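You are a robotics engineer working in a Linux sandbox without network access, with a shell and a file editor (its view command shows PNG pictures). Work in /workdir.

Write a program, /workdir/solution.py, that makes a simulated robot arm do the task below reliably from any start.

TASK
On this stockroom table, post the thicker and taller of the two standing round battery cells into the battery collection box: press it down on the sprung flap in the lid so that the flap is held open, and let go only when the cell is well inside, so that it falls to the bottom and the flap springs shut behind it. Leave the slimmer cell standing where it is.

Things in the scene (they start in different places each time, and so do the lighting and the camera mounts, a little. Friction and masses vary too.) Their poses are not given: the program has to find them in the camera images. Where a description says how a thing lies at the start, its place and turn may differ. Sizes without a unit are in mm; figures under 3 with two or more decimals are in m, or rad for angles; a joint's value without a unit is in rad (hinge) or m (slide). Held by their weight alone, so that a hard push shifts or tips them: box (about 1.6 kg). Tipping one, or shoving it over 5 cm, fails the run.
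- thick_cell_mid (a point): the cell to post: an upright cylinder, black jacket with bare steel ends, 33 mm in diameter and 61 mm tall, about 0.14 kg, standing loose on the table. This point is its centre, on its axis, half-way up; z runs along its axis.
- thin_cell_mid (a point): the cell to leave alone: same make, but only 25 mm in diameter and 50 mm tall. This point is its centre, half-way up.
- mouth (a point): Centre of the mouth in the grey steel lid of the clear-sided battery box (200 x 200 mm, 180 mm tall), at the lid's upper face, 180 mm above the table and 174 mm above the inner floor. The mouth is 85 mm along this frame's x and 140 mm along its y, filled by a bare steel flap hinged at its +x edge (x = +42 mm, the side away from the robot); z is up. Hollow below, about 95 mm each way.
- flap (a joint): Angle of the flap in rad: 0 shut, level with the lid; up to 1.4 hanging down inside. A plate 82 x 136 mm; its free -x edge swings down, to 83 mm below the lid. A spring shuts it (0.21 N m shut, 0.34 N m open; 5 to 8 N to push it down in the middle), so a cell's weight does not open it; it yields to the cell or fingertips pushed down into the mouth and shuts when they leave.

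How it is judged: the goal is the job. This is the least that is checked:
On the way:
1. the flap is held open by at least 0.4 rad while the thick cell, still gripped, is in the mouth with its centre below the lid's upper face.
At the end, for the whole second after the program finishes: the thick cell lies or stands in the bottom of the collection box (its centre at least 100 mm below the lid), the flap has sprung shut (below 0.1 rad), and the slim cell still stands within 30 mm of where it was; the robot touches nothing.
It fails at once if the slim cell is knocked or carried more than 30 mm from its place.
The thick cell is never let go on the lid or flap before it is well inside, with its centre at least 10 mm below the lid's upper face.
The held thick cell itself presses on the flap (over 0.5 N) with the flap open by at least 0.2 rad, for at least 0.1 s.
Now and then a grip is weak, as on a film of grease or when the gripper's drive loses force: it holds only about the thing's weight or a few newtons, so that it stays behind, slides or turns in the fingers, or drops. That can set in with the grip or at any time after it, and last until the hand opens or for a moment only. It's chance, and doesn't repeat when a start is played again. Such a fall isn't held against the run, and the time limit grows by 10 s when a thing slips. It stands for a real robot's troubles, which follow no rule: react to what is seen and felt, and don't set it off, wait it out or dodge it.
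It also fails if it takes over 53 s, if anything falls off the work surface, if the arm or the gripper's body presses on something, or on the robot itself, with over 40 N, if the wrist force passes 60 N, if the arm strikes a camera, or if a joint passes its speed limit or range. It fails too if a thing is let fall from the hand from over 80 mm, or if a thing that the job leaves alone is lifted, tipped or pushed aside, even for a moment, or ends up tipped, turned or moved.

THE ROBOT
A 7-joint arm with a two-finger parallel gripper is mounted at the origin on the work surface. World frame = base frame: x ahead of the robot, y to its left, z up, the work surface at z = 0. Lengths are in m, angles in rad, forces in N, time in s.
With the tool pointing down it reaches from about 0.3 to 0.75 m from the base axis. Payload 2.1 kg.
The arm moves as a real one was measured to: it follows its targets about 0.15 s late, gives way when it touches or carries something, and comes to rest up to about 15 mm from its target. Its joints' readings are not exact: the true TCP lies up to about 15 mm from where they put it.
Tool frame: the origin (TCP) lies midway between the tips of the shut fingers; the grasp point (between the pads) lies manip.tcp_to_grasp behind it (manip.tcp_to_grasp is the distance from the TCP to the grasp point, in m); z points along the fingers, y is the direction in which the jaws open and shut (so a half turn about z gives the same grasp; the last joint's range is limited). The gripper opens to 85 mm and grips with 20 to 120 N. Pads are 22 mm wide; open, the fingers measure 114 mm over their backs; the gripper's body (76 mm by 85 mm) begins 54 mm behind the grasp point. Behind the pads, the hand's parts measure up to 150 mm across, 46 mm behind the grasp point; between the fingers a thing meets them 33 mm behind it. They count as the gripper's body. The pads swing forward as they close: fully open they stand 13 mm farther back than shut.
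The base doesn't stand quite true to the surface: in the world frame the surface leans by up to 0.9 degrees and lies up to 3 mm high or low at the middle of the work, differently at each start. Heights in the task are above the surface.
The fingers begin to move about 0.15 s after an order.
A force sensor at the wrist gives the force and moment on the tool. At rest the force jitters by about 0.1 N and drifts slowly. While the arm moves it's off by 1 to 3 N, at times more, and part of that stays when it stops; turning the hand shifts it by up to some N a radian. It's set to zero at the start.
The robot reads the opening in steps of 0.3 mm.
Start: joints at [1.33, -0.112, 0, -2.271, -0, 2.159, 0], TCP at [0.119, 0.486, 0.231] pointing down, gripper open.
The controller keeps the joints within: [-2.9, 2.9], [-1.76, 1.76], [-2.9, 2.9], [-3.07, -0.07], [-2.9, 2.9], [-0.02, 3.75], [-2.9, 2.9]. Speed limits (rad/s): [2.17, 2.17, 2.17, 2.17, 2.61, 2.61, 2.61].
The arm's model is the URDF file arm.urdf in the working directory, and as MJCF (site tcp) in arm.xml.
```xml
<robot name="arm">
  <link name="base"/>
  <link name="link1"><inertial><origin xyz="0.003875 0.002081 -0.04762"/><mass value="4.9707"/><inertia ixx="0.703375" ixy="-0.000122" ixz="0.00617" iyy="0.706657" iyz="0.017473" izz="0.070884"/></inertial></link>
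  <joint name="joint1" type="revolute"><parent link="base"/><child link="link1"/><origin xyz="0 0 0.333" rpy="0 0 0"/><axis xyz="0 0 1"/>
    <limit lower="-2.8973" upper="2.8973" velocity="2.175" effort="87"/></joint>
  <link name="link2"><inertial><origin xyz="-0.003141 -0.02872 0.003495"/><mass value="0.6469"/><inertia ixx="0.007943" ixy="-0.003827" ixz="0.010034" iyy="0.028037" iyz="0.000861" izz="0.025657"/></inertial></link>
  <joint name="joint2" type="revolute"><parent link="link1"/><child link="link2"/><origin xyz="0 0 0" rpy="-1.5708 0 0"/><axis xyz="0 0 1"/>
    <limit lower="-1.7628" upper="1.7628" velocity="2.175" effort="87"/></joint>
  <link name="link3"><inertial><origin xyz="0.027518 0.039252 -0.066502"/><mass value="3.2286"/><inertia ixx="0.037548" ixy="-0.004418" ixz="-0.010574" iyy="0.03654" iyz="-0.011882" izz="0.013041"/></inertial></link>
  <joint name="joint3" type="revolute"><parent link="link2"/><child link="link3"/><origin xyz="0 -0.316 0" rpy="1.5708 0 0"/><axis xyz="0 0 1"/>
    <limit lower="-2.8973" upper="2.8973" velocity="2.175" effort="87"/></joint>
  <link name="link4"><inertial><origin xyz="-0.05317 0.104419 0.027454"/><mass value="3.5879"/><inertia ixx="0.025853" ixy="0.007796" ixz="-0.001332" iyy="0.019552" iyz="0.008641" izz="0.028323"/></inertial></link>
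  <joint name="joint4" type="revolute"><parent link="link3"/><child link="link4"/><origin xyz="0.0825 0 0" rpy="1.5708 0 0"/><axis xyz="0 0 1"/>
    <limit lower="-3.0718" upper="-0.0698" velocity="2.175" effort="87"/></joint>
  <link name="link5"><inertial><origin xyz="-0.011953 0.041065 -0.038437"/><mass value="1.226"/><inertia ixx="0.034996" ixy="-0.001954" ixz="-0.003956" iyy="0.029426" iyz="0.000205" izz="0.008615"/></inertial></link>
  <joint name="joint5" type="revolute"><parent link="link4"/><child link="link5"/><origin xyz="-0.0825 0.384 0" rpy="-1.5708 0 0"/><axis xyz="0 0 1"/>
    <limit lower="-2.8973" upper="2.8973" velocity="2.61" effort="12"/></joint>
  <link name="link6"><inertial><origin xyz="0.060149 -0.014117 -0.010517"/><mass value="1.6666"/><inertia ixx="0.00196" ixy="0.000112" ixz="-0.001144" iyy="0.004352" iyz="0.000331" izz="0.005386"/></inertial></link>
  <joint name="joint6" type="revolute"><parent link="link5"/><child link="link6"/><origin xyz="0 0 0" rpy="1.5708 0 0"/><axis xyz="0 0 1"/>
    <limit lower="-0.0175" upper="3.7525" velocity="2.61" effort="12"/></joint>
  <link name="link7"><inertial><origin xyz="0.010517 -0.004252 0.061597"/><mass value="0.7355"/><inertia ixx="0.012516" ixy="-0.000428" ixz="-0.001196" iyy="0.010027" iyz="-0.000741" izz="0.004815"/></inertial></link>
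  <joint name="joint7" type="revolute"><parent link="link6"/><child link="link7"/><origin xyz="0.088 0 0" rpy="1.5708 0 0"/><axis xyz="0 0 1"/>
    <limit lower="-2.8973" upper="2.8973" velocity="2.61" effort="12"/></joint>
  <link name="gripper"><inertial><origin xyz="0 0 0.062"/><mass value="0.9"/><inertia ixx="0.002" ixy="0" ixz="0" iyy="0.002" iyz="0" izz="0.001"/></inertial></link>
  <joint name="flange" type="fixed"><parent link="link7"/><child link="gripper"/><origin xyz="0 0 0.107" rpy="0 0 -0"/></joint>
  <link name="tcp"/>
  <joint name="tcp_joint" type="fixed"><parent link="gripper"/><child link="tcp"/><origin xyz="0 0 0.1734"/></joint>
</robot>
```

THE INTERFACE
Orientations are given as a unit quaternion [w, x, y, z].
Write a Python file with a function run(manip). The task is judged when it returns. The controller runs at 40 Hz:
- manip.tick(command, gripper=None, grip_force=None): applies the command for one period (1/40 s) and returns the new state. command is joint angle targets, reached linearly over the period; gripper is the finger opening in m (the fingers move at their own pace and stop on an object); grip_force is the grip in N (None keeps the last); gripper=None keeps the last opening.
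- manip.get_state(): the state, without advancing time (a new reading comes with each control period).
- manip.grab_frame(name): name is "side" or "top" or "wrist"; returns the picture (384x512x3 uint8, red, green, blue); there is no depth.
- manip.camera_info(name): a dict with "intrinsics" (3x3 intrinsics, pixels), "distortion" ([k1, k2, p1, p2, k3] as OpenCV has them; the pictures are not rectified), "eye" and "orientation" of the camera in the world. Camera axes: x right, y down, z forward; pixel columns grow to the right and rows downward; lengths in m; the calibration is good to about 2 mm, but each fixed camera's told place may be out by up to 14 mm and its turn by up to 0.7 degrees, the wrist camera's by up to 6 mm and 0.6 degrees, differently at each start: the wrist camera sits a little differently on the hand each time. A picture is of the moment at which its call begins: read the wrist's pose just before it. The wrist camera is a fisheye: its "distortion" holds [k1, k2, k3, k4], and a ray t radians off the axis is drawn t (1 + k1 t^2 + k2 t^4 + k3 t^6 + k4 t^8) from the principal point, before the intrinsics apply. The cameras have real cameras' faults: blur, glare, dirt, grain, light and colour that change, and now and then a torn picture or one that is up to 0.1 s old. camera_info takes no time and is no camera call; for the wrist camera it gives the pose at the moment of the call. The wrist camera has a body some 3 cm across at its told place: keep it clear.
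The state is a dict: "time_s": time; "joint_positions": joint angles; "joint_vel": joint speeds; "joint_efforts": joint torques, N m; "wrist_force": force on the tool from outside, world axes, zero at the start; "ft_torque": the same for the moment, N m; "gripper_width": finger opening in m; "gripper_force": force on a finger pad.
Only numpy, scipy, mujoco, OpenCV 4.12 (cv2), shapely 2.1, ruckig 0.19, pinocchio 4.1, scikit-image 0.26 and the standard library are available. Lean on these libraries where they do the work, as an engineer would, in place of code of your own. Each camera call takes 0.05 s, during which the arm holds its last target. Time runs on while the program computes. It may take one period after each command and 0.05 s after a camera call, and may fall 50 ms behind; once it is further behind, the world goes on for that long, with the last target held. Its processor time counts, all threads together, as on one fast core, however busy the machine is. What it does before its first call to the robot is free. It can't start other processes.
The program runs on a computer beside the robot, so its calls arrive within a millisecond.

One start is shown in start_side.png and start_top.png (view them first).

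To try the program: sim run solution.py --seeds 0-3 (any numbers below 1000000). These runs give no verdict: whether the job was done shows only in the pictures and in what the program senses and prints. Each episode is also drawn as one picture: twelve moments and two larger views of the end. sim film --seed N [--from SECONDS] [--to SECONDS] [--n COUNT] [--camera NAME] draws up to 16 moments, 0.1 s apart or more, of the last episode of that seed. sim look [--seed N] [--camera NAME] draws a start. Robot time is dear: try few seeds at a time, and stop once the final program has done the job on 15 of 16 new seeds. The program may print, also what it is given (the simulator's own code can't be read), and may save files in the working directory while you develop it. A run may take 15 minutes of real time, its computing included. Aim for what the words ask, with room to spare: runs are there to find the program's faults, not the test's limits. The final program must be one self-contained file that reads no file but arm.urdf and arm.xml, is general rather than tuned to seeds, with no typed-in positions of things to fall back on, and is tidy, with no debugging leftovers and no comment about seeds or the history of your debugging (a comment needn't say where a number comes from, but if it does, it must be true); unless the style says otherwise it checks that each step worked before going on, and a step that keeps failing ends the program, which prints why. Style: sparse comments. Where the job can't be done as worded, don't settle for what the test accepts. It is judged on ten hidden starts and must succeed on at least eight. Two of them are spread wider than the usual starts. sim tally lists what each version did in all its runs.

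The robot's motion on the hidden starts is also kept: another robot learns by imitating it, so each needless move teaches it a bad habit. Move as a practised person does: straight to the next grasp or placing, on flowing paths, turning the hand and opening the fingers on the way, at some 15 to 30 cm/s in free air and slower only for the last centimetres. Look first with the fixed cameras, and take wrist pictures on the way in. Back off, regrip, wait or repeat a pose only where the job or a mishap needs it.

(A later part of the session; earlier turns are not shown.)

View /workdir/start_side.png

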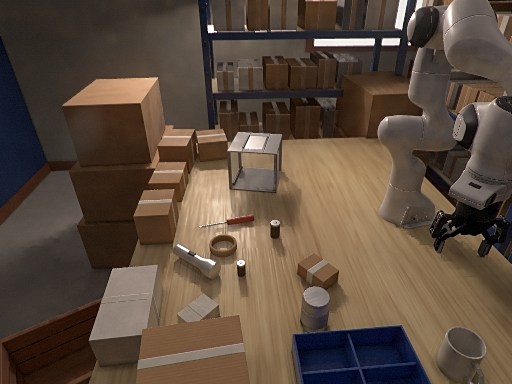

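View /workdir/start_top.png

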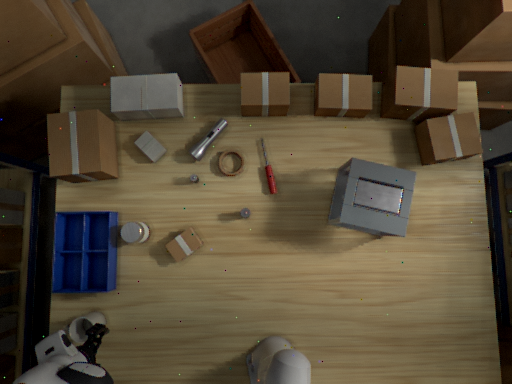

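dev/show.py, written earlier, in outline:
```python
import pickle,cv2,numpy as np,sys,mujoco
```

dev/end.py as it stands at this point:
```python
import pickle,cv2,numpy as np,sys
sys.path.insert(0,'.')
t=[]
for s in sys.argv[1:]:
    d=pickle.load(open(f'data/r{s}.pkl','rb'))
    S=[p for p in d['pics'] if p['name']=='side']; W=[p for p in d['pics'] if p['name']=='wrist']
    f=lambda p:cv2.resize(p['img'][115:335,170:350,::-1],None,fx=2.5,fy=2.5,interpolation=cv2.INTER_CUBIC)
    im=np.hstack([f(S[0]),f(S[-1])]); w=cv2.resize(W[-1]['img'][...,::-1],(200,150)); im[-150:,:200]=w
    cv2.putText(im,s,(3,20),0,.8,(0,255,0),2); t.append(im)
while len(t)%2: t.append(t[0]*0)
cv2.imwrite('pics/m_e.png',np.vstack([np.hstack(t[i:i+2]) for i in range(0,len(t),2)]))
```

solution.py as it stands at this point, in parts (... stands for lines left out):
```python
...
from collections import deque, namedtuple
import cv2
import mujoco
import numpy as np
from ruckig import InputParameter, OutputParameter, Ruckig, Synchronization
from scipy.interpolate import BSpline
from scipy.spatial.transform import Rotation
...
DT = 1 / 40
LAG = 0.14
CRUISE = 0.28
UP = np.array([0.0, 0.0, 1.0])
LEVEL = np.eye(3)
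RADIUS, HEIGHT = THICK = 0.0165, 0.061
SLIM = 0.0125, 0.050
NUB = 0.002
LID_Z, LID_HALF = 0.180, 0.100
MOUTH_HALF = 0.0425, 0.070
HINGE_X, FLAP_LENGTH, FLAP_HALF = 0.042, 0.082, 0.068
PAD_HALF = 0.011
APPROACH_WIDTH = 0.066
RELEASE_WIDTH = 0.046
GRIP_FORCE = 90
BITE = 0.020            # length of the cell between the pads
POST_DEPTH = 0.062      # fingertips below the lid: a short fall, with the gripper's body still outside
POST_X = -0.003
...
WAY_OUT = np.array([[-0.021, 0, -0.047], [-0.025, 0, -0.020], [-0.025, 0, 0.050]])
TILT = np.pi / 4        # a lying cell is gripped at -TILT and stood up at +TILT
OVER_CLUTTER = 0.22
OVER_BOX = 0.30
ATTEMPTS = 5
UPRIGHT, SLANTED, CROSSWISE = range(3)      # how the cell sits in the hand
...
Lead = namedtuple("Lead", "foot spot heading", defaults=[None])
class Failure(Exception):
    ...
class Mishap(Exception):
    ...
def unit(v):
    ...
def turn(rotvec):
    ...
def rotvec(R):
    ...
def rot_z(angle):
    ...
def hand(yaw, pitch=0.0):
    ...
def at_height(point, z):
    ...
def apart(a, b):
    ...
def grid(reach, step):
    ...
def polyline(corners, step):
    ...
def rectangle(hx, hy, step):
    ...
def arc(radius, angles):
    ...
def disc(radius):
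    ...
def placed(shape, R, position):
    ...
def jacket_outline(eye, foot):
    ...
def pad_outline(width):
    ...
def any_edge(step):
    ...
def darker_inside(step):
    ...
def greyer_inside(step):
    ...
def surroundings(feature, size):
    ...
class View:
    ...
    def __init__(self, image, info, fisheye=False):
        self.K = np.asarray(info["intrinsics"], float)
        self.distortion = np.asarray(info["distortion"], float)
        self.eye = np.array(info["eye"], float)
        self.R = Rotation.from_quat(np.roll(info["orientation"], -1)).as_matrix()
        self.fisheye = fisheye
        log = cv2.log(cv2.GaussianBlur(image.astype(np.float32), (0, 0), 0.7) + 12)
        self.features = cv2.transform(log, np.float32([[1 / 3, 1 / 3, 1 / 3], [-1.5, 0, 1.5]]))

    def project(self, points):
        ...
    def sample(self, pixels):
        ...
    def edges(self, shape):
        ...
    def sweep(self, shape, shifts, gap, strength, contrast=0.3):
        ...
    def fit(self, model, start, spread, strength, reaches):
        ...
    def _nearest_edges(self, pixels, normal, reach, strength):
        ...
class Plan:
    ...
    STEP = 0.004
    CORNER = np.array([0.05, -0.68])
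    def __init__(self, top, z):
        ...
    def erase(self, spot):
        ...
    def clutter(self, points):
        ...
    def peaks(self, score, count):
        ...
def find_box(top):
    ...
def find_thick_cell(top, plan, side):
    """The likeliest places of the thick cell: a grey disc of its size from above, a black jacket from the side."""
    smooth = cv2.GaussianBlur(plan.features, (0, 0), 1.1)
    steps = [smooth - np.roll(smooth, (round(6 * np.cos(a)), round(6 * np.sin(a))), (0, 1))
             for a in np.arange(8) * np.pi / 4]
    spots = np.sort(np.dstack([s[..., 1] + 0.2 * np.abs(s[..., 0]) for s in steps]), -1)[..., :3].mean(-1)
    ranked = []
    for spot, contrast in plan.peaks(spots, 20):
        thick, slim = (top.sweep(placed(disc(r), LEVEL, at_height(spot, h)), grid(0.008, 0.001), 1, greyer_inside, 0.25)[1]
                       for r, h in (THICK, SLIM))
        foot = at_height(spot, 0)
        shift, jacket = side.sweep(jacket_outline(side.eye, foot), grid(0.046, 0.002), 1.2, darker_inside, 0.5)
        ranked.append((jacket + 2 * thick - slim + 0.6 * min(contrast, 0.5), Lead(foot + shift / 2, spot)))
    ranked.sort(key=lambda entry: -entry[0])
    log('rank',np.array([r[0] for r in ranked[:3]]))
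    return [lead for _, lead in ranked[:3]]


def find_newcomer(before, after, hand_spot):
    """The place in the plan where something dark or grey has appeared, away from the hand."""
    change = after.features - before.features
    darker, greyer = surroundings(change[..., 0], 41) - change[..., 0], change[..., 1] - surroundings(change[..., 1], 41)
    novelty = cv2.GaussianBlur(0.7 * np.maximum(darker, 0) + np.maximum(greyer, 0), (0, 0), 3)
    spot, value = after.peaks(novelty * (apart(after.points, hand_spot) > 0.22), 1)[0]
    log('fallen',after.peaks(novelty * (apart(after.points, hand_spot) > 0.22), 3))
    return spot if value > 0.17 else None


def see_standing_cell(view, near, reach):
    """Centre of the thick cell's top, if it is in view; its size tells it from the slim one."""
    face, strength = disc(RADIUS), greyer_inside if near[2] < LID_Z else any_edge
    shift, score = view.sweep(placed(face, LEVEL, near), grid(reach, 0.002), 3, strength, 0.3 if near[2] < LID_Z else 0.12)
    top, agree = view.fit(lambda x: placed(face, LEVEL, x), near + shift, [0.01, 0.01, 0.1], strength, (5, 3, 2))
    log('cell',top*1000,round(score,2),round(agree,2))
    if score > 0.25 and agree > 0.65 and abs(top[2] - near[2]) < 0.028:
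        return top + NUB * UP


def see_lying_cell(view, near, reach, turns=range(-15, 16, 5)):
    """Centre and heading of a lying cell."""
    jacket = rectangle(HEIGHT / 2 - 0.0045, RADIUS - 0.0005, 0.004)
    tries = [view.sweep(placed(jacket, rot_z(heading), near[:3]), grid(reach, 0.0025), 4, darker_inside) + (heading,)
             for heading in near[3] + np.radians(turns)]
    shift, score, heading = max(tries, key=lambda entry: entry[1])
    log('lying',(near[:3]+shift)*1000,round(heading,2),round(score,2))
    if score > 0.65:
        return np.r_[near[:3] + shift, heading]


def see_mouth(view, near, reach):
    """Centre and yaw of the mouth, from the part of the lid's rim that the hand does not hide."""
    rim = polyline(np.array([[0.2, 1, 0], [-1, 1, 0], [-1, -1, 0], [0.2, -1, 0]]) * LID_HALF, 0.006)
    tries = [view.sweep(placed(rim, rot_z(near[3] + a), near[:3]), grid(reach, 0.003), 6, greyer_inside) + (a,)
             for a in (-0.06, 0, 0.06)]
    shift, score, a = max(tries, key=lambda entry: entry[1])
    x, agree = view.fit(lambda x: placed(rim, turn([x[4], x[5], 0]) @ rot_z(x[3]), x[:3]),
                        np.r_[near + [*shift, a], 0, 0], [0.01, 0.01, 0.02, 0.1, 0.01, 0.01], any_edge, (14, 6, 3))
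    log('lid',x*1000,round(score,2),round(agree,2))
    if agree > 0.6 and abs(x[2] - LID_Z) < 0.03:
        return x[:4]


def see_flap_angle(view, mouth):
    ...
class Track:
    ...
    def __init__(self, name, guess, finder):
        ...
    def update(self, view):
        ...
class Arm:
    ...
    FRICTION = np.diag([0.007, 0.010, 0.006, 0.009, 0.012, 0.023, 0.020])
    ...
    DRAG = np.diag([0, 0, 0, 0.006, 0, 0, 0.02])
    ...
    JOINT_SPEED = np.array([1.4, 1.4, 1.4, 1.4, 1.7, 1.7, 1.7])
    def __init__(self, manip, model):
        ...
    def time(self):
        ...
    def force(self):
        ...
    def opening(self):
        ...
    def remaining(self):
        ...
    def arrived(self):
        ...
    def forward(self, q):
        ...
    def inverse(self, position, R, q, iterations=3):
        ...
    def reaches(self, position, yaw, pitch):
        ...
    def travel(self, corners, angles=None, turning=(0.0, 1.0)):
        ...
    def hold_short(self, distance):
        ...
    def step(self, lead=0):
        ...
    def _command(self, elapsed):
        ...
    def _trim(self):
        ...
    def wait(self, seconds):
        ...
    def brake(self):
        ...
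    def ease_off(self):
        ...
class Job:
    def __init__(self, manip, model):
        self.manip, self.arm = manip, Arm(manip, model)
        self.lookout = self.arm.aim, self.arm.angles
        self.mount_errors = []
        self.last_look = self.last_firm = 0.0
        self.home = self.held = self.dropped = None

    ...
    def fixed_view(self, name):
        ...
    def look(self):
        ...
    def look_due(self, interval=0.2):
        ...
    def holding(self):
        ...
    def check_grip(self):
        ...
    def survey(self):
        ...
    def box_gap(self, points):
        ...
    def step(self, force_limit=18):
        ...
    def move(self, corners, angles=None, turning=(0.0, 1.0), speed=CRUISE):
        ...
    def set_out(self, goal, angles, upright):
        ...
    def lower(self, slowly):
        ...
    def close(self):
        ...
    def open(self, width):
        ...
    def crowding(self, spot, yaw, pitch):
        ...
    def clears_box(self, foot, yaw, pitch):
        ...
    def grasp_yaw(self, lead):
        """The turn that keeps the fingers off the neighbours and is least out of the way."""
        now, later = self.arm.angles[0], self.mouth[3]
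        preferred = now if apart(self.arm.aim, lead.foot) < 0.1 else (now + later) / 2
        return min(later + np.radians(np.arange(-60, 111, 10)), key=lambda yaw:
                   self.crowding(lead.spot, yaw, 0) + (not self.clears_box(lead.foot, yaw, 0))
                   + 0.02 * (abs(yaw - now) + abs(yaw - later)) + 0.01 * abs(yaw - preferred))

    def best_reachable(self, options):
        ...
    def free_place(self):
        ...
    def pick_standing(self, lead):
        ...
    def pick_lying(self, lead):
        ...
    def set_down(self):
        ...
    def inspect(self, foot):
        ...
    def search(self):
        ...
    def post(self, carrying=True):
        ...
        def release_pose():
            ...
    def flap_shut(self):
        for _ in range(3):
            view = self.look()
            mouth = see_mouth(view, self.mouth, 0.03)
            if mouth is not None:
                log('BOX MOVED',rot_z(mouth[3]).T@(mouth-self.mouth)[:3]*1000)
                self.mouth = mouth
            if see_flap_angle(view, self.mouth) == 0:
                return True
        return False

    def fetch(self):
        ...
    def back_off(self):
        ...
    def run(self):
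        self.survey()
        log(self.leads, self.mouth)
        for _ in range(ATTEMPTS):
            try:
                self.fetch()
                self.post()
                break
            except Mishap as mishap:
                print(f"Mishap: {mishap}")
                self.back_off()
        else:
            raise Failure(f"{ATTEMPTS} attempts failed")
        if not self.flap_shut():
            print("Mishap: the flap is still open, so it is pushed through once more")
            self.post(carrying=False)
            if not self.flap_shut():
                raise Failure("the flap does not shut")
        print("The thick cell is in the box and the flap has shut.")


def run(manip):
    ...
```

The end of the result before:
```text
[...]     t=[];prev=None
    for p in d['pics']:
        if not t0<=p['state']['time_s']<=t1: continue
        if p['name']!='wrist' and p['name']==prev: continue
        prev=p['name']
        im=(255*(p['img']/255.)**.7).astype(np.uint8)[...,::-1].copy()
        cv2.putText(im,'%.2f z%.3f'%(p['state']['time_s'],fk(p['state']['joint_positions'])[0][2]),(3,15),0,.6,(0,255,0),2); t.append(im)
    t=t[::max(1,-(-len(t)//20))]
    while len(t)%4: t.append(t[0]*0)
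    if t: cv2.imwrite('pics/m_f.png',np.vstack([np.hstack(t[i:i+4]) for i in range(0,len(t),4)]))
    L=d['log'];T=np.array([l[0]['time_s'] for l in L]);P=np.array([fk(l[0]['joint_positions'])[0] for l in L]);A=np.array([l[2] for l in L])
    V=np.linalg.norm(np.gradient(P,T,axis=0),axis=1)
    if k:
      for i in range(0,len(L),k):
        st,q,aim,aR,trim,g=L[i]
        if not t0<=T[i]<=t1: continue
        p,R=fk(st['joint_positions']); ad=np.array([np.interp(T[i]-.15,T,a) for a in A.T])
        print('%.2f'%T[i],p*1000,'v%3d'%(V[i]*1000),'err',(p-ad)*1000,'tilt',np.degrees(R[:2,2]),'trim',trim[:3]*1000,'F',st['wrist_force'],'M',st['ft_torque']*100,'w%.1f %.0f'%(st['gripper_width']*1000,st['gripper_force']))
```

```bash
cd /workdir && cat > dev/t10.py <<'E'
import sys,pickle,time; sys.path.insert(0,'.'); sys.path.insert(0,'dev')
import solution as S
from solution import *
from show import fk
np.set_printoptions(precision=2,suppress=True,linewidth=200)
d=pickle.load(open('data/r19.pkl','rb'))
cal=np.median(d['mount'],0)
true=np.array([.614,-.201,.244])
tiles=[]
for p in d['pics']:
    t=p['state']['time_s']
    if p['name']=='wrist' and 8<t<30:
        v=View(p['img'],p['info'],True);P,R=fk(p['state']['joint_positions']);v.eye-=R@cal
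        if apart(P,true)>.08: continue
        near=true+[-.015,.012,0]; face=disc(RADIUS); out=[]
        t0=time.time()
        for part in np.array_split(grid(.045,.002),6):
            sh,sc=v.sweep(placed(face,LEVEL,near),part,3,any_edge,.12)
            top,ag=v.fit(lambda x:placed(face,LEVEL,x),near+sh,[.01,.01,.1],any_edge,(5,3,2))
            out.append((ag,sc,apart(top,true)*1000,(top[2]-true[2])*1000))
        out.sort(reverse=True)
        print('%.1f z%.3f'%(t,P[2]),'%.0fms'%((time.time()-t0)*1000),*[np.array(o) for o in out[:3]])
E
python dev/t10.py
```

```text
9.3 z0.306 44ms [ 0.83  0.75  0.67 -0.3 ] [ 0.64  0.9  32.01  0.79] [ 0.62  0.78 23.31 -9.14]
9.5 z0.315 47ms [0.84 0.76 0.55 0.28] [ 0.52  0.9  31.92 -0.22] [  0.51   0.8   24.57 -13.09]
17.7 z0.315 40ms [  0.65   0.83  30.19 -11.83] [  0.63   0.91  30.19 -13.63] [  0.6    0.8   44.4  -15.74]
17.9 z0.321 41ms [ 0.59  0.84 30.54 -7.62] [ 0.56  0.9  30.89 -7.26] [ 0.48  0.73 10.31 -9.12]
25.9 z0.315 49ms [ 0.72  0.91 30.98 -7.89] [ 0.66  0.83 30.37 -9.  ] [ 0.52  0.63 42.38 -8.26]
26.8 z0.351 45ms [ 0.58  0.86 30.29 -9.51] [  0.58   0.72   9.72 -13.21] [  0.51   0.87  30.26 -12.2 ]
27.0 z0.359 45ms [ 0.66  0.89 29.14 -7.59] [ 0.64  0.88 29.58 -4.82] [ 0.59  0.68 10.61 -9.35]
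27.3 z0.342 45ms [  0.64   0.88  27.   -24.71] [ 0.55  0.82 36.49  1.75] [ 0.45  0.69 10.76 -9.75]
27.5 z0.326 46ms [ 0.83  0.71  3.04 -9.57] [ 0.65  0.89 29.33 11.02] [  0.61   0.89  29.7  -13.63]
27.8 z0.316 43ms [ 0.92  0.79  2.3  -8.97] [  0.55   0.87  32.83 -12.39] [ 0.49  0.63  8.65 -5.91]
28.0 z0.301 45ms [0.9  0.84 1.96 0.33] [  0.56   0.75  30.82 -16.84] [  0.46   0.76  34.33 -11.81]
28.3 z0.285 48ms [ 0.85  0.86  1.75 -1.91] [ 0.51  0.73 22.72 -2.98] [ 0.49  0.64 50.52 -8.72]
28.5 z0.268 45ms [0.71 0.83 2.26 6.8 ] [ 0.65  0.82 75.89 11.75] [ 0.59  0.73 60.88  2.97]
28.8 z0.262 46ms [ 0.77  0.85  1.57 -1.89] [ 0.72  0.82 62.03 11.97] [ 0.53  0.88 50.12  8.99]
29.0 z0.243 46ms [0.73 0.78 1.04 0.58] [ 0.68  0.82 53.23 -0.94] [ 0.58  0.77 31.84  0.36]
```

```bash
cd /workdir && python - <<'E'
s=open('dev/t10.py').read()
s=s.replace("for part in np.array_split(grid(.045,.002),6):","for part in grid(.03,.03)[:,None]+grid(.014,.002):")
open('dev/t10.py','w').write(s)
E
python dev/t10.py; sed -i 's/near=true+\[-.015,.012,0\]/near=true+[.01,-.02,0]/' dev/t10.py; python dev/t10.py
```

```text
9.3 z0.306 78ms [ 0.84  0.48  0.68 -0.31] [ 0.83  0.76  0.67 -0.24] [ 0.61  0.82 23.31 -9.11]
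9.5 z0.315 71ms [0.85 0.53 0.56 0.24] [0.84 0.76 0.55 0.26] [  0.61   0.88  33.22 -15.73]
17.7 z0.315 68ms [ 0.6   0.8  30.14 -8.28] [ 0.6   0.89 31.2  -8.65] [ 0.52  0.69 28.19 26.92]
17.9 z0.321 65ms [  0.72   0.56   4.02 -11.22] [  0.58   0.87  30.43 -11.26] [  0.51   0.77  28.77 -12.27]
25.9 z0.315 68ms [ 0.69  0.9  31.41 -7.82] [  0.66   0.79  29.96 -10.59] [ 0.55  0.72 28.38 26.27]
26.8 z0.351 70ms [  0.64   0.82  29.29 -11.84] [ 0.63  0.89 30.37 -8.27] [ 0.45  0.56 37.02  7.66]
27.0 z0.359 73ms [ 0.66  0.87 29.04 -8.48] [ 0.59  0.89 29.51 -5.68] [ 0.42  0.58 64.71  9.22]
27.3 z0.342 63ms [  0.75   0.84  27.14 -29.75] [ 0.56  0.84 36.17  5.73] [ 0.46  0.66 23.65 21.4 ]
27.5 z0.326 65ms [ 0.83  0.62  3.12 -9.82] [ 0.79  0.7   3.08 -9.67] [  0.65   0.86  29.41 -13.1 ]
27.8 z0.316 81ms [ 0.92  0.71  2.3  -8.95] [ 0.92  0.7   2.4  -9.26] [  0.65   0.82  31.6  -11.17]
28.0 z0.301 72ms [0.91 0.67 1.97 0.34] [0.9  0.81 1.96 0.26] [ 0.82  0.76  2.33 -9.2 ]
28.3 z0.285 63ms [ 0.83  0.79  1.78 -2.03] [ 0.74  0.75  0.27 -1.95] [ 0.46  0.63 74.36  2.4 ]
28.5 z0.268 63ms [0.7  0.77 3.54 9.34] [ 0.65  0.79 74.33 14.75] [0.63 0.79 3.79 9.63]
28.8 z0.262 77ms [ 0.81  0.85  1.38 -3.07] [ 0.79  0.8   1.62 -2.26] [ 0.73  0.83 63.49  9.97]
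29.0 z0.243 70ms [0.76 0.81 0.38 1.59] [0.68 0.86 0.47 0.43] [ 0.6   0.83 54.52 -2.83]
9.3 z0.306 63ms [ 0.63  0.84 23.24 -8.13] [ 0.59  0.79 23.27 -8.71] [  0.53   0.67   6.4  -16.38]
9.5 z0.315 55ms [ 0.55  0.82 22.61 -2.6 ] [ 0.48  0.69 32.19  7.54] [ 0.47  0.78 22.57  1.07]
17.7 z0.315 59ms [  0.71   0.61   3.78 -10.85] [ 0.63  0.9  61.33 19.76] [  0.55   0.78  26.17 -23.08]
17.9 z0.321 67ms [  0.72   0.62   3.91 -10.91] [ 0.61  0.92 60.79 25.41] [  0.6    0.76  26.03 -23.94]
25.9 z0.315 63ms [ 0.66  0.93 60.5  20.2 ] [  0.61   0.79  27.39 -20.86] [0.6  0.6  0.87 1.55]
26.8 z0.351 65ms [  0.76   0.64   4.63 -12.03] [  0.59   0.74  24.95 -31.37] [ 0.53  0.71 78.69  4.22]
27.0 z0.359 64ms [ 0.69  0.78 29.03 -8.13] [  0.59   0.59   5.1  -13.26] [  0.59   0.48   5.02 -12.97]
27.3 z0.342 64ms [ 0.85  0.69  3.55 -8.58] [  0.64   0.93  26.98 -24.4 ] [ 0.5   0.68 52.97  4.75]
27.5 z0.326 68ms [ 0.83  0.48  3.05 -9.61] [ 0.81  0.74  3.04 -9.61] [  0.58   0.82  28.99 -13.14]
27.8 z0.316 69ms [ 0.92  0.82  2.28 -8.89] [  0.55   0.8   29.25 -15.62] [ 0.47  0.64  8.83 -5.37]
28.0 z0.301 66ms [0.89 0.85 1.96 0.22] [ 0.47  0.64 33.79  3.75] [ 0.45  0.66 19.97 11.01]
28.3 z0.285 67ms [ 0.83  0.87  1.78 -2.02] [ 0.49  0.66 34.43 -1.97] [ 0.41  0.57 18.33 10.07]
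28.5 z0.268 67ms [0.58 0.79 3.18 2.2 ] [ 0.49  0.69 34.02 -1.73] [ 0.48  0.66 27.3  15.27]
28.8 z0.262 67ms [ 0.65  0.83  0.16 -0.42] [ 0.49  0.74 52.33  7.52] [  0.47   0.68  25.11 -10.96]
29.0 z0.243 69ms [0.76 0.84 2.11 4.42] [ 0.58  0.65 26.35 -8.43] [ 0.51  0.74 37.54 18.61]
```

```bash
cd /workdir && cat > dev/t11.py <<'E'
import sys,pickle,time; sys.path.insert(0,'.'); sys.path.insert(0,'dev')
from solution import *
from show import fk
d=pickle.load(open('data/r19.pkl','rb'))
cal=np.median(d['mount'],0)
true=np.array([.614,-.201,.244]);T=[]
for p in d['pics']:
    t=p['state']['time_s']
    if p['name']=='wrist' and any(abs(t-x)<.07 for x in (9.3,17.7,26.8,27.8,28.3,28.8)):
        v=View(p['img'],p['info'],True);P,R=fk(p['state']['joint_positions']);v.eye-=R@cal
        c=v.project(true).astype(int); im=p['img'][...,::-1]
        im=cv2.resize(cv2.getRectSubPix(im,(160,160),(float(c[0]),float(c[1]))),None,fx=3,fy=3,interpolation=cv2.INTER_CUBIC); T.append(im)
cv2.imwrite('pics/m_f.png',np.vstack([np.hstack(T[:3]),np.hstack(T[3:6])]))
E
python dev/t11.py
```

View /workdir/pics/m_f.png

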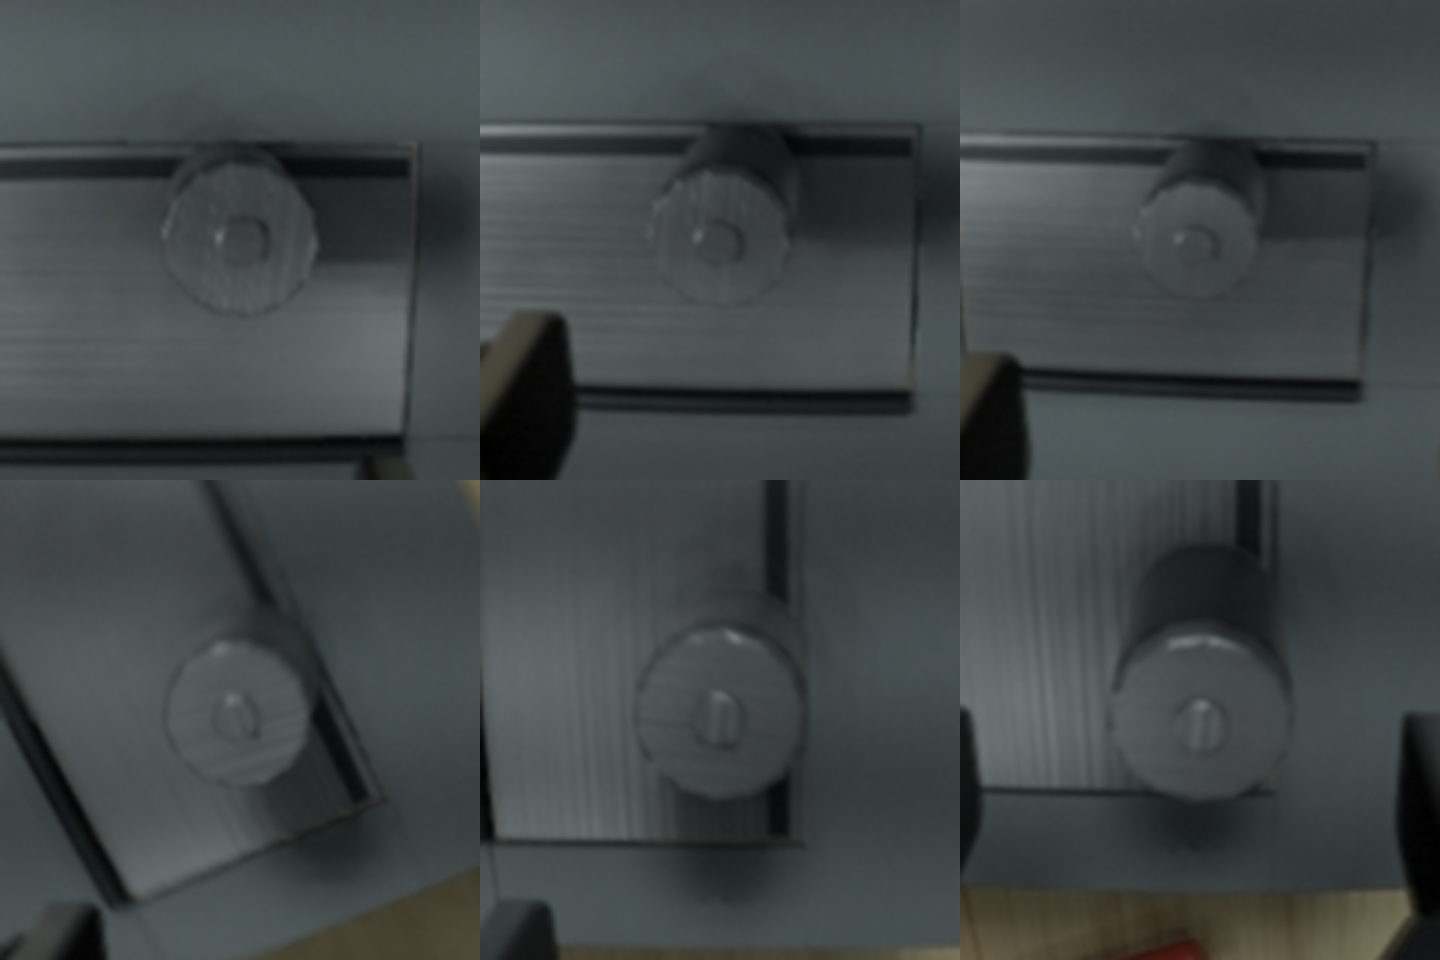

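```bash
cd /workdir && cat > dev/t10.py <<'E'
import sys,pickle,time; sys.path.insert(0,'.'); sys.path.insert(0,'dev')
import solution as S
from solution import *
from show import fk
np.set_printoptions(precision=2,suppress=True,linewidth=200)
d=pickle.load(open('data/r19.pkl','rb'))
cal=np.median(d['mount'],0)
true=np.array([.614,-.201,.244])
br=lambda s:-s[...,0]
for p in d['pics']:
    t=p['state']['time_s']
    if p['name']=='wrist' and 8<t<30:
        v=View(p['img'],p['info'],True);P,R=fk(p['state']['joint_positions']);v.eye-=R@cal
        if apart(P,true)>.08: continue
        face=disc(RADIUS); out=[]
        for gap,c,f in ((3,.12,any_edge),(2,.06,any_edge),(3,.12,br),(2,.06,br)):
          near=true+[-.015,.012,0]
          sh,sc=v.sweep(placed(face,LEVEL,near),grid(.045,.002),gap,br,c)
          top,ag=v.fit(lambda x:placed(face,LEVEL,x),near+sh,[.01,.01,.1],f,(5,3,2))
          out.append((ag,sc,apart(top,true)*1000,(top[2]-true[2])*1000))
        print('%.1f z%.3f'%(t,P[2]),*[np.array(o) for o in out])
E
python dev/t10.py
```

```text
9.3 z0.306 [ 0.39  0.69 28.28 15.23] [ 0.39  0.66 28.28 15.23] [ 0.38  0.69 28.23 15.31] [ 0.38  0.66 28.23 15.31]
9.5 z0.315 [ 0.32  0.7  30.31 11.71] [ 0.41  0.7  27.1  18.8 ] [ 0.3   0.7  30.29 11.73] [ 0.36  0.7  27.57 17.6 ]
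17.7 z0.315 [ 0.39  0.62 29.64 16.61] [ 0.39  0.67 29.64 16.61] [ 0.41  0.62 29.94 15.51] [ 0.41  0.67 29.94 15.51]
17.9 z0.321 [ 0.47  0.59 27.14 26.12] [ 0.47  0.62 27.14 26.12] [ 0.36  0.59 29.67 16.59] [ 0.36  0.62 29.67 16.59]
25.9 z0.315 [ 0.46  0.63 29.01 23.02] [ 0.46  0.68 29.01 23.02] [ 0.43  0.63 28.6  22.26] [ 0.43  0.68 28.6  22.26]
26.8 z0.351 [ 0.34  0.52 64.98  7.13] [ 0.34  0.55 64.98  7.13] [ 0.32  0.52 64.16  2.36] [ 0.32  0.55 64.16  2.36]
27.0 z0.359 [ 0.36  0.53 28.93 14.79] [  0.59   0.6    4.96 -12.89] [ 0.34  0.53 26.34 22.98] [  0.58   0.6    4.95 -12.81]
27.3 z0.342 [ 0.85  0.63  3.56 -8.59] [ 0.85  0.75  3.56 -8.59] [ 0.85  0.63  3.62 -8.73] [ 0.85  0.75  3.62 -8.73]
27.5 z0.326 [ 0.83  0.68  3.04 -9.57] [ 0.83  0.73  3.04 -9.57] [ 0.83  0.68  3.08 -9.71] [ 0.83  0.73  3.08 -9.71]
27.8 z0.316 [ 0.92  0.76  2.3  -8.97] [ 0.92  0.79  2.35 -9.13] [ 0.92  0.76  2.3  -8.96] [ 0.92  0.79  2.36 -9.15]
28.0 z0.301 [ 0.77  0.67  2.26 -8.97] [ 0.77  0.84  2.26 -8.97] [ 0.83  0.67  2.37 -9.35] [ 0.83  0.84  2.37 -9.35]
28.3 z0.285 [ 0.32  0.56 47.48  3.06] [ 0.3   0.6  31.82  9.93] [ 0.38  0.56 51.09 -6.06] [ 0.26  0.6  33.54  4.62]
28.5 z0.268 [ 0.46  0.6  32.99 -1.16] [ 0.46  0.64 32.99 -1.16] [ 0.5   0.6  33.67 -2.23] [ 0.5   0.64 33.67 -2.23]
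28.8 z0.262 [ 0.79  0.63  1.28 -2.92] [ 0.79  0.7   1.28 -2.92] [ 0.83  0.63  3.18 -6.3 ] [ 0.83  0.7   3.18 -6.3 ]
29.0 z0.243 [ 0.46  0.67 43.26  1.11] [ 0.46  0.69 33.26 13.77] [ 0.41  0.67 46.09 -3.2 ] [ 0.44  0.69 33.38 13.53]
```

```bash
cd /workdir && python - <<'E'
s=open('solution.py').read()
a=s.index("def see_standing_cell"); b=s.index("def see_lying_cell")
s=s[:a]+'''def see_standing_cell(view, near, reach):
    """Centre of the thick cell's top, if it is in view; its size tells it from the slim one."""
    face = disc(RADIUS)
    if near[2] < LID_Z:
        strength, contrast, enough = greyer_inside, 0.3, 0.65
        patches = [grid(reach, 0.002)]
    else:
        # On the lid the top shows only by its faint rim, so each patch gets a fit of its own.
        strength, contrast, enough = any_edge, 0.12, 0.7
        patches = grid(reach - 0.015, 0.03)[:, None] + grid(0.015, 0.002)
    found = []
    for shifts in patches:
        shift, score = view.sweep(placed(face, LEVEL, near), shifts, 3, strength, contrast)
        top, agree = view.fit(lambda x: placed(face, LEVEL, x), near + shift, [0.01, 0.01, 0.1], strength, (5, 3, 2))
        log('cell',top*1000,round(score,2),round(agree,2))
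        if score > 0.25 and agree > enough and abs(top[2] - near[2]) < 0.028:
            found.append((agree, top + NUB * UP))
    return max(found, key=lambda entry: entry[0])[1] if found else None


'''+s[b:]
s=s.replace('''        now, later = self.arm.angles[0], self.mouth[3]
        preferred''','''        now, later = self.arm.angles[0], self.mouth[3]
        if lead.foot[2] > LID_Z / 2:
            return later
        preferred''')
open('solution.py','w').write(s)
E
cat > dev/t10.py <<'E'
import sys,pickle,time; sys.path.insert(0,'.'); sys.path.insert(0,'dev')
import solution as S
from solution import *
from show import fk
S.log=lambda *a:None
np.set_printoptions(precision=1,suppress=True,linewidth=200)
d=pickle.load(open('data/r19.pkl','rb'))
cal=np.median(d['mount'],0)
true=np.array([.614,-.201,.244])
for p in d['pics']:
    t=p['state']['time_s']
    if p['name']=='wrist' and 8<t<30:
        v=View(p['img'],p['info'],True);P,R=fk(p['state']['joint_positions']);v.eye-=R@cal
        if apart(P,true)>.08: continue
        out=[]
        for off,r in (([-.015,.012,0],.045),([.01,-.02,0],.045),([.021,.005,0],.045),([0,0,0],.045),([.003,0,0],.015)):
            f=see_standing_cell(v,true+off,r); out.append(None if f is None else (f-true)*1000)
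        print('%.1f z%.3f'%(t,P[2]),*out)
E
python dev/t10.py
```

```text
9.3 z0.306 [ 0.6 -0.2  1.7] None None [ 0.6 -0.2  1.8] [ 0.6 -0.2  1.7]
9.5 z0.315 [ 0.4 -0.4  2.3] None None [ 0.4 -0.4  2.3] [ 0.4 -0.4  2.3]
17.7 z0.315 None [ 32.8 -51.3  19.9] None None None
17.9 z0.321 [ 3.3 -2.3 -9.2] [ 3.  -2.2 -8.4] None None None
25.9 z0.315 [-9.2 29.6 -5.9] [ 3.  -2.1 -9. ] None None None
26.8 z0.351 [  3.8  -2.8 -10.2] [  3.7  -2.8 -10.1] None None None
27.0 z0.359 None None None None None
27.3 z0.342 [ 2.8 -2.3 -6.7] [ 2.8 -2.3 -6.7] None [ -5.4  26.3 -25.6] [ 2.7 -2.3 -6.6]
27.5 z0.326 [ 3.  -0.8 -7.8] [ 3.  -0.8 -7.8] None None None
27.8 z0.316 [ 2.3 -0.  -7. ] [ 2.3  0.  -7.1] [ 2.3 -0.  -6.9] [ 2.3  0.  -7. ] [ 2.3  0.  -7. ]
28.0 z0.301 [ 1.4 -1.4  2.3] [ 1.4 -1.4  2.2] [ 1.4 -1.4  2.2] [ 1.4 -1.4  2.2] [ 1.3 -1.4  2.3]
28.3 z0.285 [ 1.7 -0.6  0.1] [ 1.7 -0.5 -0.1] [ 1.7 -0.6 -0. ] [ 1.7 -0.5 -0.1] [ 1.7 -0.6  0.1]
28.5 z0.268 [ 1.8 -1.6  0.5] None None [-0.2 -3.3 11. ] None
28.8 z0.262 [-0.   1.4 -1.1] [ 1.5  0.6 -0. ] [ 1.5  0.7 -0.3] [ 0.   1.4 -1.1] [1.5 0.5 0.1]
29.0 z0.243 [1.  0.2 2.6] [0.5 0.1 3.1] None [-0.2  1.4  0.5] [1.  0.2 2.6]
```

```bash
cd /workdir && cat > dev/t12.py <<'E'
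import sys,pickle,time; sys.path.insert(0,'.'); sys.path.insert(0,'dev')
import solution as S
from solution import *
from show import fk
np.set_printoptions(precision=2,suppress=True,linewidth=220)
d=pickle.load(open('data/r19.pkl','rb'))
cal=np.median(d['mount'],0)
true=np.array([.614,-.201,.244])
def rim(view,near,reach,eps,st=.0007):
    pts=grid(reach+.022,st); n=int(round(len(pts)**.5)); pts=(pts+near).reshape(n,n,3)
    L=view.sample(view.project(pts))[...,0]
    gx,gy=(cv2.Sobel(L,-1,*o)/8 for o in((1,0),(0,1)))
    e=gx*gx+gy*gy+eps**2
    m=int(.021/st); x,y=np.meshgrid(*2*[np.arange(-m,m+1)*st]); r=np.hypot(x,y); a=2*np.arctan2(y,x)
    best=None
    for R in RADIUS*np.array([.88,.94,1,1.06]):
        ring=np.exp(-((r-R)/.0008)**2); ring/=ring.sum()
        sc=cv2.filter2D((gx*gx-gy*gy)/e,-1,ring*np.cos(a))+cv2.filter2D(2*gx*gy/e,-1,ring*np.sin(a))
        best=sc if best is None else np.maximum(best,sc)
    sc=best[m:-m,m:-m];P=pts[m:-m,m:-m].reshape(-1,3); k=sc.argmax(); far=apart(P,P[k])>.008
    return P[k],sc.max(),sc.ravel()[far].max()
for p in d['pics']:
    t=p['state']['time_s']
    if p['name']=='wrist' and 8<t<30:
        v=View(p['img'],p['info'],True);P,R=fk(p['state']['joint_positions']);v.eye-=R@cal
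        if apart(P,true)>.08: continue
        out=[]
        for eps in (.003,.008):
            t0=time.time();c,s1,s2=rim(v,true+[.01,-.02,0],.045,eps);t0=time.time()-t0
            top,ag=v.fit(lambda x:placed(disc(RADIUS),LEVEL,x),c,[.01,.01,.1],any_edge,(3,2))
            out.append(np.r_[apart(c,true)*1000,s1,s2,ag,apart(top,true)*1000,(top-true)[2]*1000])
        print('%.1f z%.3f %.0fms'%(t,P[2],t0*1000),*out)
E
python dev/t12.py
```

```text
9.3 z0.306 131ms [ 1.12  0.7   0.61  0.84  0.68 -0.31] [ 1.12  0.67  0.53  0.84  0.68 -0.31]
9.5 z0.315 131ms [1.12 0.67 0.5  0.85 0.58 0.2 ] [1.12 0.64 0.44 0.85 0.58 0.2 ]
17.7 z0.315 105ms [0.36 0.48 0.47 0.64 0.77 3.08] [0.36 0.46 0.43 0.64 0.77 3.08]
17.9 z0.321 111ms [  0.36   0.56   0.44   0.72   3.87 -10.89] [  0.36   0.53   0.39   0.72   3.87 -10.89]
25.9 z0.315 105ms [  1.02   0.56   0.46   0.71   3.99 -11.78] [  1.02   0.53   0.42   0.71   3.99 -11.78]
26.8 z0.351 105ms [  0.95   0.66   0.41   0.76   4.65 -12.12] [  0.95   0.62   0.37   0.76   4.65 -12.12]
27.0 z0.359 107ms [  2.32   0.55   0.44   0.59   5.07 -13.16] [  2.32   0.5    0.38   0.59   5.07 -13.16]
27.3 z0.342 107ms [ 1.63  0.67  0.46  0.85  3.55 -8.57] [ 1.63  0.65  0.43  0.85  3.55 -8.57]
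27.5 z0.326 103ms [2.92 0.67 0.47 0.66 2.29 2.6 ] [ 2.32  0.64  0.43  0.83  2.93 -9.29]
27.8 z0.316 120ms [ 1.65  0.76  0.58  0.92  2.35 -9.09] [ 1.65  0.75  0.51  0.92  2.35 -9.09]
28.0 z0.301 128ms [2.41 0.8  0.57 0.88 1.99 0.44] [2.41 0.78 0.45 0.88 1.99 0.44]
28.3 z0.285 138ms [ 2.41  0.73  0.52  0.85  1.77 -1.97] [ 2.41  0.72  0.46  0.85  1.77 -1.97]
28.5 z0.268 134ms [ 3.5   0.69  0.47  0.72  2.5  -1.41] [ 2.92  0.66  0.43  0.72  2.5  -1.3 ]
28.8 z0.262 123ms [ 1.42  0.75  0.44  0.8   1.58 -1.97] [ 1.42  0.72  0.36  0.8   1.58 -1.97]
29.0 z0.243 118ms [0.36 0.75 0.54 0.73 0.59 2.12] [0.36 0.74 0.46 0.73 0.59 2.12]
```

```bash
cd /workdir && python - <<'E'
s=open('solution.py').read()
a=s.index("def see_standing_cell"); b=s.index("def see_lying_cell")
s=s[:a]+'''def roundest_place(view, near, reach):
    """The place where edges, however faint, run most nearly in a ring of the cell's size, and how nearly."""
    ring = grid(0.02, 0.001).reshape(41, 41, 3)
    points = near + grid(reach + 0.02, 0.001)
    points = points.reshape(-1, round(np.sqrt(len(points))), 3)
    light = view.sample(view.project(points))[..., 0]
    slope = cv2.Sobel(light, -1, 1, 0) + 1j * cv2.Sobel(light, -1, 0, 1)
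    field = slope ** 2 / (np.abs(slope) ** 2 + 0.08 ** 2)
    angle, score = 2 * np.arctan2(ring[..., 1], ring[..., 0]), 0
    for radius in RADIUS * np.array([0.9, 0.98, 1.06]):
        weight = np.exp(-((apart(ring, 0 * UP) - radius) / 0.0009) ** 2)
        score = np.maximum(score, sum(cv2.filter2D(part, -1, weight * wave(angle) / weight.sum())
                                      for part, wave in ((field.real, np.cos), (field.imag, np.sin))))
    score, points = score[20:-20, 20:-20], points[20:-20, 20:-20]
    return points.reshape(-1, 3)[score.argmax()], float(score.max())


def see_standing_cell(view, near, reach):
    """Centre of the thick cell's top, if it is in view; its size tells it from the slim one."""
    face, on_table = disc(RADIUS), near[2] < LID_Z
    if on_table:
        shift, score = view.sweep(placed(face, LEVEL, near), grid(reach, 0.002), 3, greyer_inside)
        start, strength, reaches = near + shift, greyer_inside, (5, 3, 2)
    else:
        (start, score), strength, reaches = roundest_place(view, near, reach), any_edge, (3, 2)
    top, agree = view.fit(lambda x: placed(face, LEVEL, x), start, [0.01, 0.01, 0.1], strength, reaches)
    log('cell',top*1000,round(score,2),round(agree,2))
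    if score > (0.25 if on_table else 0.45) and agree > 0.65 and abs(top[2] - near[2]) < 0.028:
        return top + NUB * UP


'''+s[b:]
open('solution.py','w').write(s)
E
cat >> dev/t10.py <<'E'
import time
t=time.time(); see_standing_cell(v,true,.045); print(time.time()-t); t=time.time(); see_standing_cell(v,true,.015); print(time.time()-t)
print('negatives (lying cell / empty lid)')
S.log=lambda *a:print('   ',*a)
for s in (18,):
  d=pickle.load(open(f'data/r{s}.pkl','rb'));cal=np.median(d['mount'],0)
  for p in d['pics']:
    t=p['state']['time_s']
    if p['name']=='wrist' and t>7:
        v=View(p['img'],p['info'],True);P,R=fk(p['state']['joint_positions']);v.eye-=R@cal
        if .29<P[2]<.34 and p['state']['gripper_width']>.05: print('%.1f'%t,P*1000); see_standing_cell(v,at_height(P,.243),.045)
E
python dev/t10.py
```

```text
9.3 z0.306 [ 0.6 -0.2  1.8] [ 0.6 -0.2  1.8] [ 0.6 -0.2  1.8] [ 0.6 -0.2  1.8] [ 0.6 -0.2  1.8]
9.5 z0.315 [ 0.4 -0.4  2.2] [ 0.4 -0.4  2.2] [ 0.4 -0.4  2.2] [ 0.4 -0.4  2.2] [ 0.4 -0.4  2.2]
17.7 z0.315 [ -3.6  29.  -16.8] None [ -3.6  29.  -16.8] [ -3.6  29.  -16.8] None
17.9 z0.321 [ 3.1 -2.2 -8.8] [ 3.1 -2.2 -8.8] [ 3.1 -2.2 -8.8] [ 3.1 -2.2 -8.8] [ 3.1 -2.2 -8.8]
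25.9 z0.315 None [ 3.2 -2.2 -9.4] None None [ 3.2 -2.2 -9.4]
26.8 z0.351 [  3.7  -2.8 -10.1] [  3.7  -2.8 -10.1] [  3.7  -2.8 -10.1] [  3.7  -2.8 -10.1] [  3.7  -2.8 -10.1]
27.0 z0.359 None None None None None
27.3 z0.342 [ 2.7 -2.3 -6.4] [ 2.7 -2.3 -6.4] [ 2.7 -2.3 -6.4] [ 2.7 -2.3 -6.4] [ 2.7 -2.3 -6.4]
27.5 z0.326 [ 0.  -2.3  5.3] [ 0.  -2.3  5.3] [ 0.  -2.3  5.3] [ 0.  -2.3  5.3] [ 0.  -2.3  5.3]
27.8 z0.316 [ 2.3  0.  -7. ] [ 2.3  0.  -7. ] [ 2.3  0.  -7. ] [ 2.3  0.  -7. ] [ 2.3  0.  -7. ]
28.0 z0.301 [ 1.4 -1.5  2.4] [ 1.4 -1.5  2.4] [ 1.4 -1.5  2.4] [ 1.4 -1.5  2.4] [ 1.4 -1.5  2.4]
28.3 z0.285 [ 1.7 -0.6  0. ] [ 1.7 -0.6  0. ] [ 1.7 -0.6  0. ] [ 1.7 -0.6  0. ] [ 1.7 -0.6  0. ]
28.5 z0.268 [ 1.7 -1.9  1. ] [ 1.7 -1.9  1. ] [ 1.7 -1.9  1. ] [ 1.7 -1.9  1. ] [ 1.7 -1.9  1. ]
28.8 z0.262 [1.5 0.5 0.2] [1.5 0.5 0.2] [1.5 0.5 0.2] [1.5 0.5 0.2] [1.5 0.5 0.2]
29.0 z0.243 [ 0.9 -0.   2.9] [ 0.9 -0.   2.9] [ 0.9 -0.   2.9] [ 0.9 -0.   2.9] [ 0.9 -0.   2.9]
0.0515894889831543
0.03359818458557129
negatives (lying cell / empty lid)
8.8 [ 610.2 -221.9  308.7]
    cell [ 575.3 -199.4  228. ] 0.36 0.46
9.3 [ 594.5 -208.7  323.1]
    cell [ 571.4 -205.5  228.8] 0.39 0.54
9.5 [ 563.4 -191.4  307.8]
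    cell [ 546.6 -185.4  231.7] 0.4 0.51
```

```bash
cd /workdir && python - <<'E'
import re
s=open('solution.py').read()
def rep(a,b):
    global s
    assert s.count(a)==1,a
    s=s.replace(a,b)
rep('''        log = cv2.log(cv2.GaussianBlur(image.astype(np.float32), (0, 0), 0.7) + 12)
        self.features = cv2.transform(log, ''','''        levels = cv2.log(cv2.GaussianBlur(image.astype(np.float32), (0, 0), 0.7) + 12)
        self.features = cv2.transform(levels, ''')
rep('''        thick, slim = (top.sweep(placed(disc(r), LEVEL, at_height(spot, h)), grid(0.008, 0.001), 1, greyer_inside, 0.25)[1]
                       for r, h in (THICK, SLIM))
''','''        faces = (placed(disc(r), LEVEL, at_height(spot, h)) for r, h in (THICK, SLIM))
        thick, slim = (top.sweep(face, grid(0.008, 0.001), 1, greyer_inside, 0.25)[1] for face in faces)
''')
rep('''    darker, greyer = surroundings(change[..., 0], 41) - change[..., 0], change[..., 1] - surroundings(change[..., 1], 41)
''','''    darker = surroundings(change[..., 0], 41) - change[..., 0]
    greyer = change[..., 1] - surroundings(change[..., 1], 41)
''')
rep('''    shift, score, a = max(tries, key=lambda entry: entry[1])
    x, agree = view.fit(lambda x: placed(rim''','''    shift, score, a = max(tries, key=lambda entry: entry[1])
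    x, agree = view.fit(lambda x: placed(rim''')
rep('''        self.home = self.held = self.dropped = None
''','''        self.top_eye = self.plan = self.box_spot = self.mouth = None
        self.leads = []
        # The cell's last foot, the shift from the top camera's places to the arm's, and the table's height.
        self.home = self.offset = self.table_z = None
        self.held = self.overhang = self.dropped = None
''')
rep('''            if see_flap_angle(view, self.mouth) == 0:
                return True
        return False
''','''            shut = see_flap_angle(view, self.mouth) == 0
            if shut and mouth is not None:
                break
        return shut
''')
rep('"The thick cell is in the box and the flap has shut."','"The thick cell was let go inside the box and the flap has shut."')
open('dev/solution_log.py','w').write(s)
s=re.sub(r'(?m)^ *log\(.*\n','',s)
rep('''    shift, score, a = max(tries, key=lambda entry: entry[1])
    x, agree''','''    shift, _, a = max(tries, key=lambda entry: entry[1])
    x, agree''')
open('solution.py','w').write(s)
E
grep -n "log" solution.py; awk 'length>120{print FILENAME": "FNR": "length}' solution.py; python -m pyflakes solution.py 2>/dev/null; python - <<'E'
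import ast,re
s=open('/workdir/solution.py').read(); t=ast.parse(s)
names=set()
for n in ast.walk(t):
    if isinstance(n,(ast.FunctionDef,ast.ClassDef)): names.add(n.name)
    if isinstance(n,ast.Name) and isinstance(n.ctx,ast.Store): names.add(n.id)
    if isinstance(n,ast.Attribute) and isinstance(n.ctx,ast.Store): names.add(n.attr)
print([n for n in names if len(re.findall(r'\b'+n+r'\b',s))<2])
E
python dev/mock.py 0 6
```

```text
151:    """A calibrated picture, kept as two features: log brightness and greyness (blue against red)."""
159:        levels = cv2.log(cv2.GaussianBlur(image.astype(np.float32), (0, 0), 0.7) + 12)
['max_acceleration', 'current_acceleration', 'max_jerk', 'synchronization', 'max_velocity', 'target_position']
0 None t=10.4 v=0.37 zmin=0.043 ['The thick cell was let go inside the box and the']
0 stay t=12.9 v=0.37 zmin=0.042 ['Mishap: the cell slipped out of the fingers', 'The thick cell was let go inside the box and the']
0 drop t=35.1 v=0.59 zmin=0.011 ['Mishap: the cell slipped out of the fingers', 'The thick cell was let go inside the box and the']
0 slide t=20.9 v=0.46 zmin=0.014 ['Mishap: the cell slid in the fingers instead of ', 'The thick cell was let go inside the box and the']
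0 lid t=32.2 v=0.54 zmin=0.018 ['Mishap: the cell slipped out of the fingers', 'The thick cell was let go inside the box and the']
1 None t=9.5 v=0.32 zmin=0.042 ['The thick cell was let go inside the box and the']
1 stay t=12.0 v=0.32 zmin=0.042 ['Mishap: the cell slipped out of the fingers', 'The thick cell was let go inside the box and the']
1 drop t=12.6 v=0.31 zmin=0.042 ['Mishap: the cell slipped out of the fingers', "STOP there is no way for the hand to get to the cell's place"]
1 slide t=20.0 v=0.40 zmin=0.014 ['Mishap: the cell slid in the fingers instead of ', 'The thick cell was let go inside the box and the']
1 lid t=33.1 v=0.54 zmin=0.018 ['Mishap: the cell slipped out of the fingers', 'The thick cell was let go inside the box and the']
2 None t=10.3 v=0.32 zmin=0.042 ['The thick cell was let go inside the box and the']
2 stay t=12.8 v=0.32 zmin=0.041 ['Mishap: the cell slipped out of the fingers', 'The thick cell was let go inside the box and the']
2 drop t=31.6 v=0.58 zmin=0.013 ['Mishap: the cell slipped out of the fingers', 'The thick cell was let go inside the box and the']
2 slide t=20.8 v=0.46 zmin=0.014 ['Mishap: the cell slid in the fingers instead of ', 'The thick cell was let go inside the box and the']
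2 lid t=32.3 v=0.58 zmin=0.017 ['Mishap: the cell slipped out of the fingers', 'The thick cell was let go inside the box and the']
3 None t=10.0 v=0.28 zmin=0.041 ['The thick cell was let go inside the box and the']
3 stay t=12.6 v=0.28 zmin=0.041 ['Mishap: the cell slipped out of the fingers', 'The thick cell was let go inside the box and the']
3 drop t=31.9 v=0.65 zmin=0.013 ['Mishap: the cell slipped out of the fingers', 'The thick cell was let go inside the box and the']
3 slide t=20.3 v=0.28 zmin=0.015 ['Mishap: the cell slid in the fingers instead of ', 'The thick cell was let go inside the box and the']
3 lid t=33.1 v=0.58 zmin=0.015 ['Mishap: the cell slipped out of the fingers', 'The thick cell was let go inside the box and the']
4 None t=9.5 v=0.38 zmin=0.041 ['The thick cell was let go inside the box and the']
4 stay t=11.9 v=0.38 zmin=0.041 ['Mishap: the cell slipped out of the fingers', 'The thick cell was let go inside the box and the']
4 drop t=38.1 v=0.61 zmin=0.010 ['Mishap: the cell slipped out of the fingers', 'The thick cell was let go inside the box and the']
4 slide t=19.9 v=0.38 zmin=0.014 ['Mishap: the cell slid in the fingers instead of ', 'The thick cell was let go inside the box and the']
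4 lid t=30.2 v=0.59 zmin=0.016 ['Mishap: the cell slipped out of the fingers', 'The thick cell was let go inside the box and the']
5 None t=9.1 v=0.33 zmin=0.041 ['The thick cell was let go inside the box and the']
5 stay t=11.6 v=0.33 zmin=0.041 ['Mishap: the cell slipped out of the fingers', 'The thick cell was let go inside the box and the']
5 drop t=34.9 v=0.59 zmin=0.011 ['Mishap: the cell slipped out of the fingers', 'The thick cell was let go inside the box and the']
5 slide t=19.6 v=0.33 zmin=0.014 ['Mishap: the cell slid in the fingers instead of ', 'The thick cell was let go inside the box and the']
5 lid t=30.8 v=0.64 zmin=0.016 ['Mishap: the cell slipped out of the fingers', 'The thick cell was let go inside the box and the']
```

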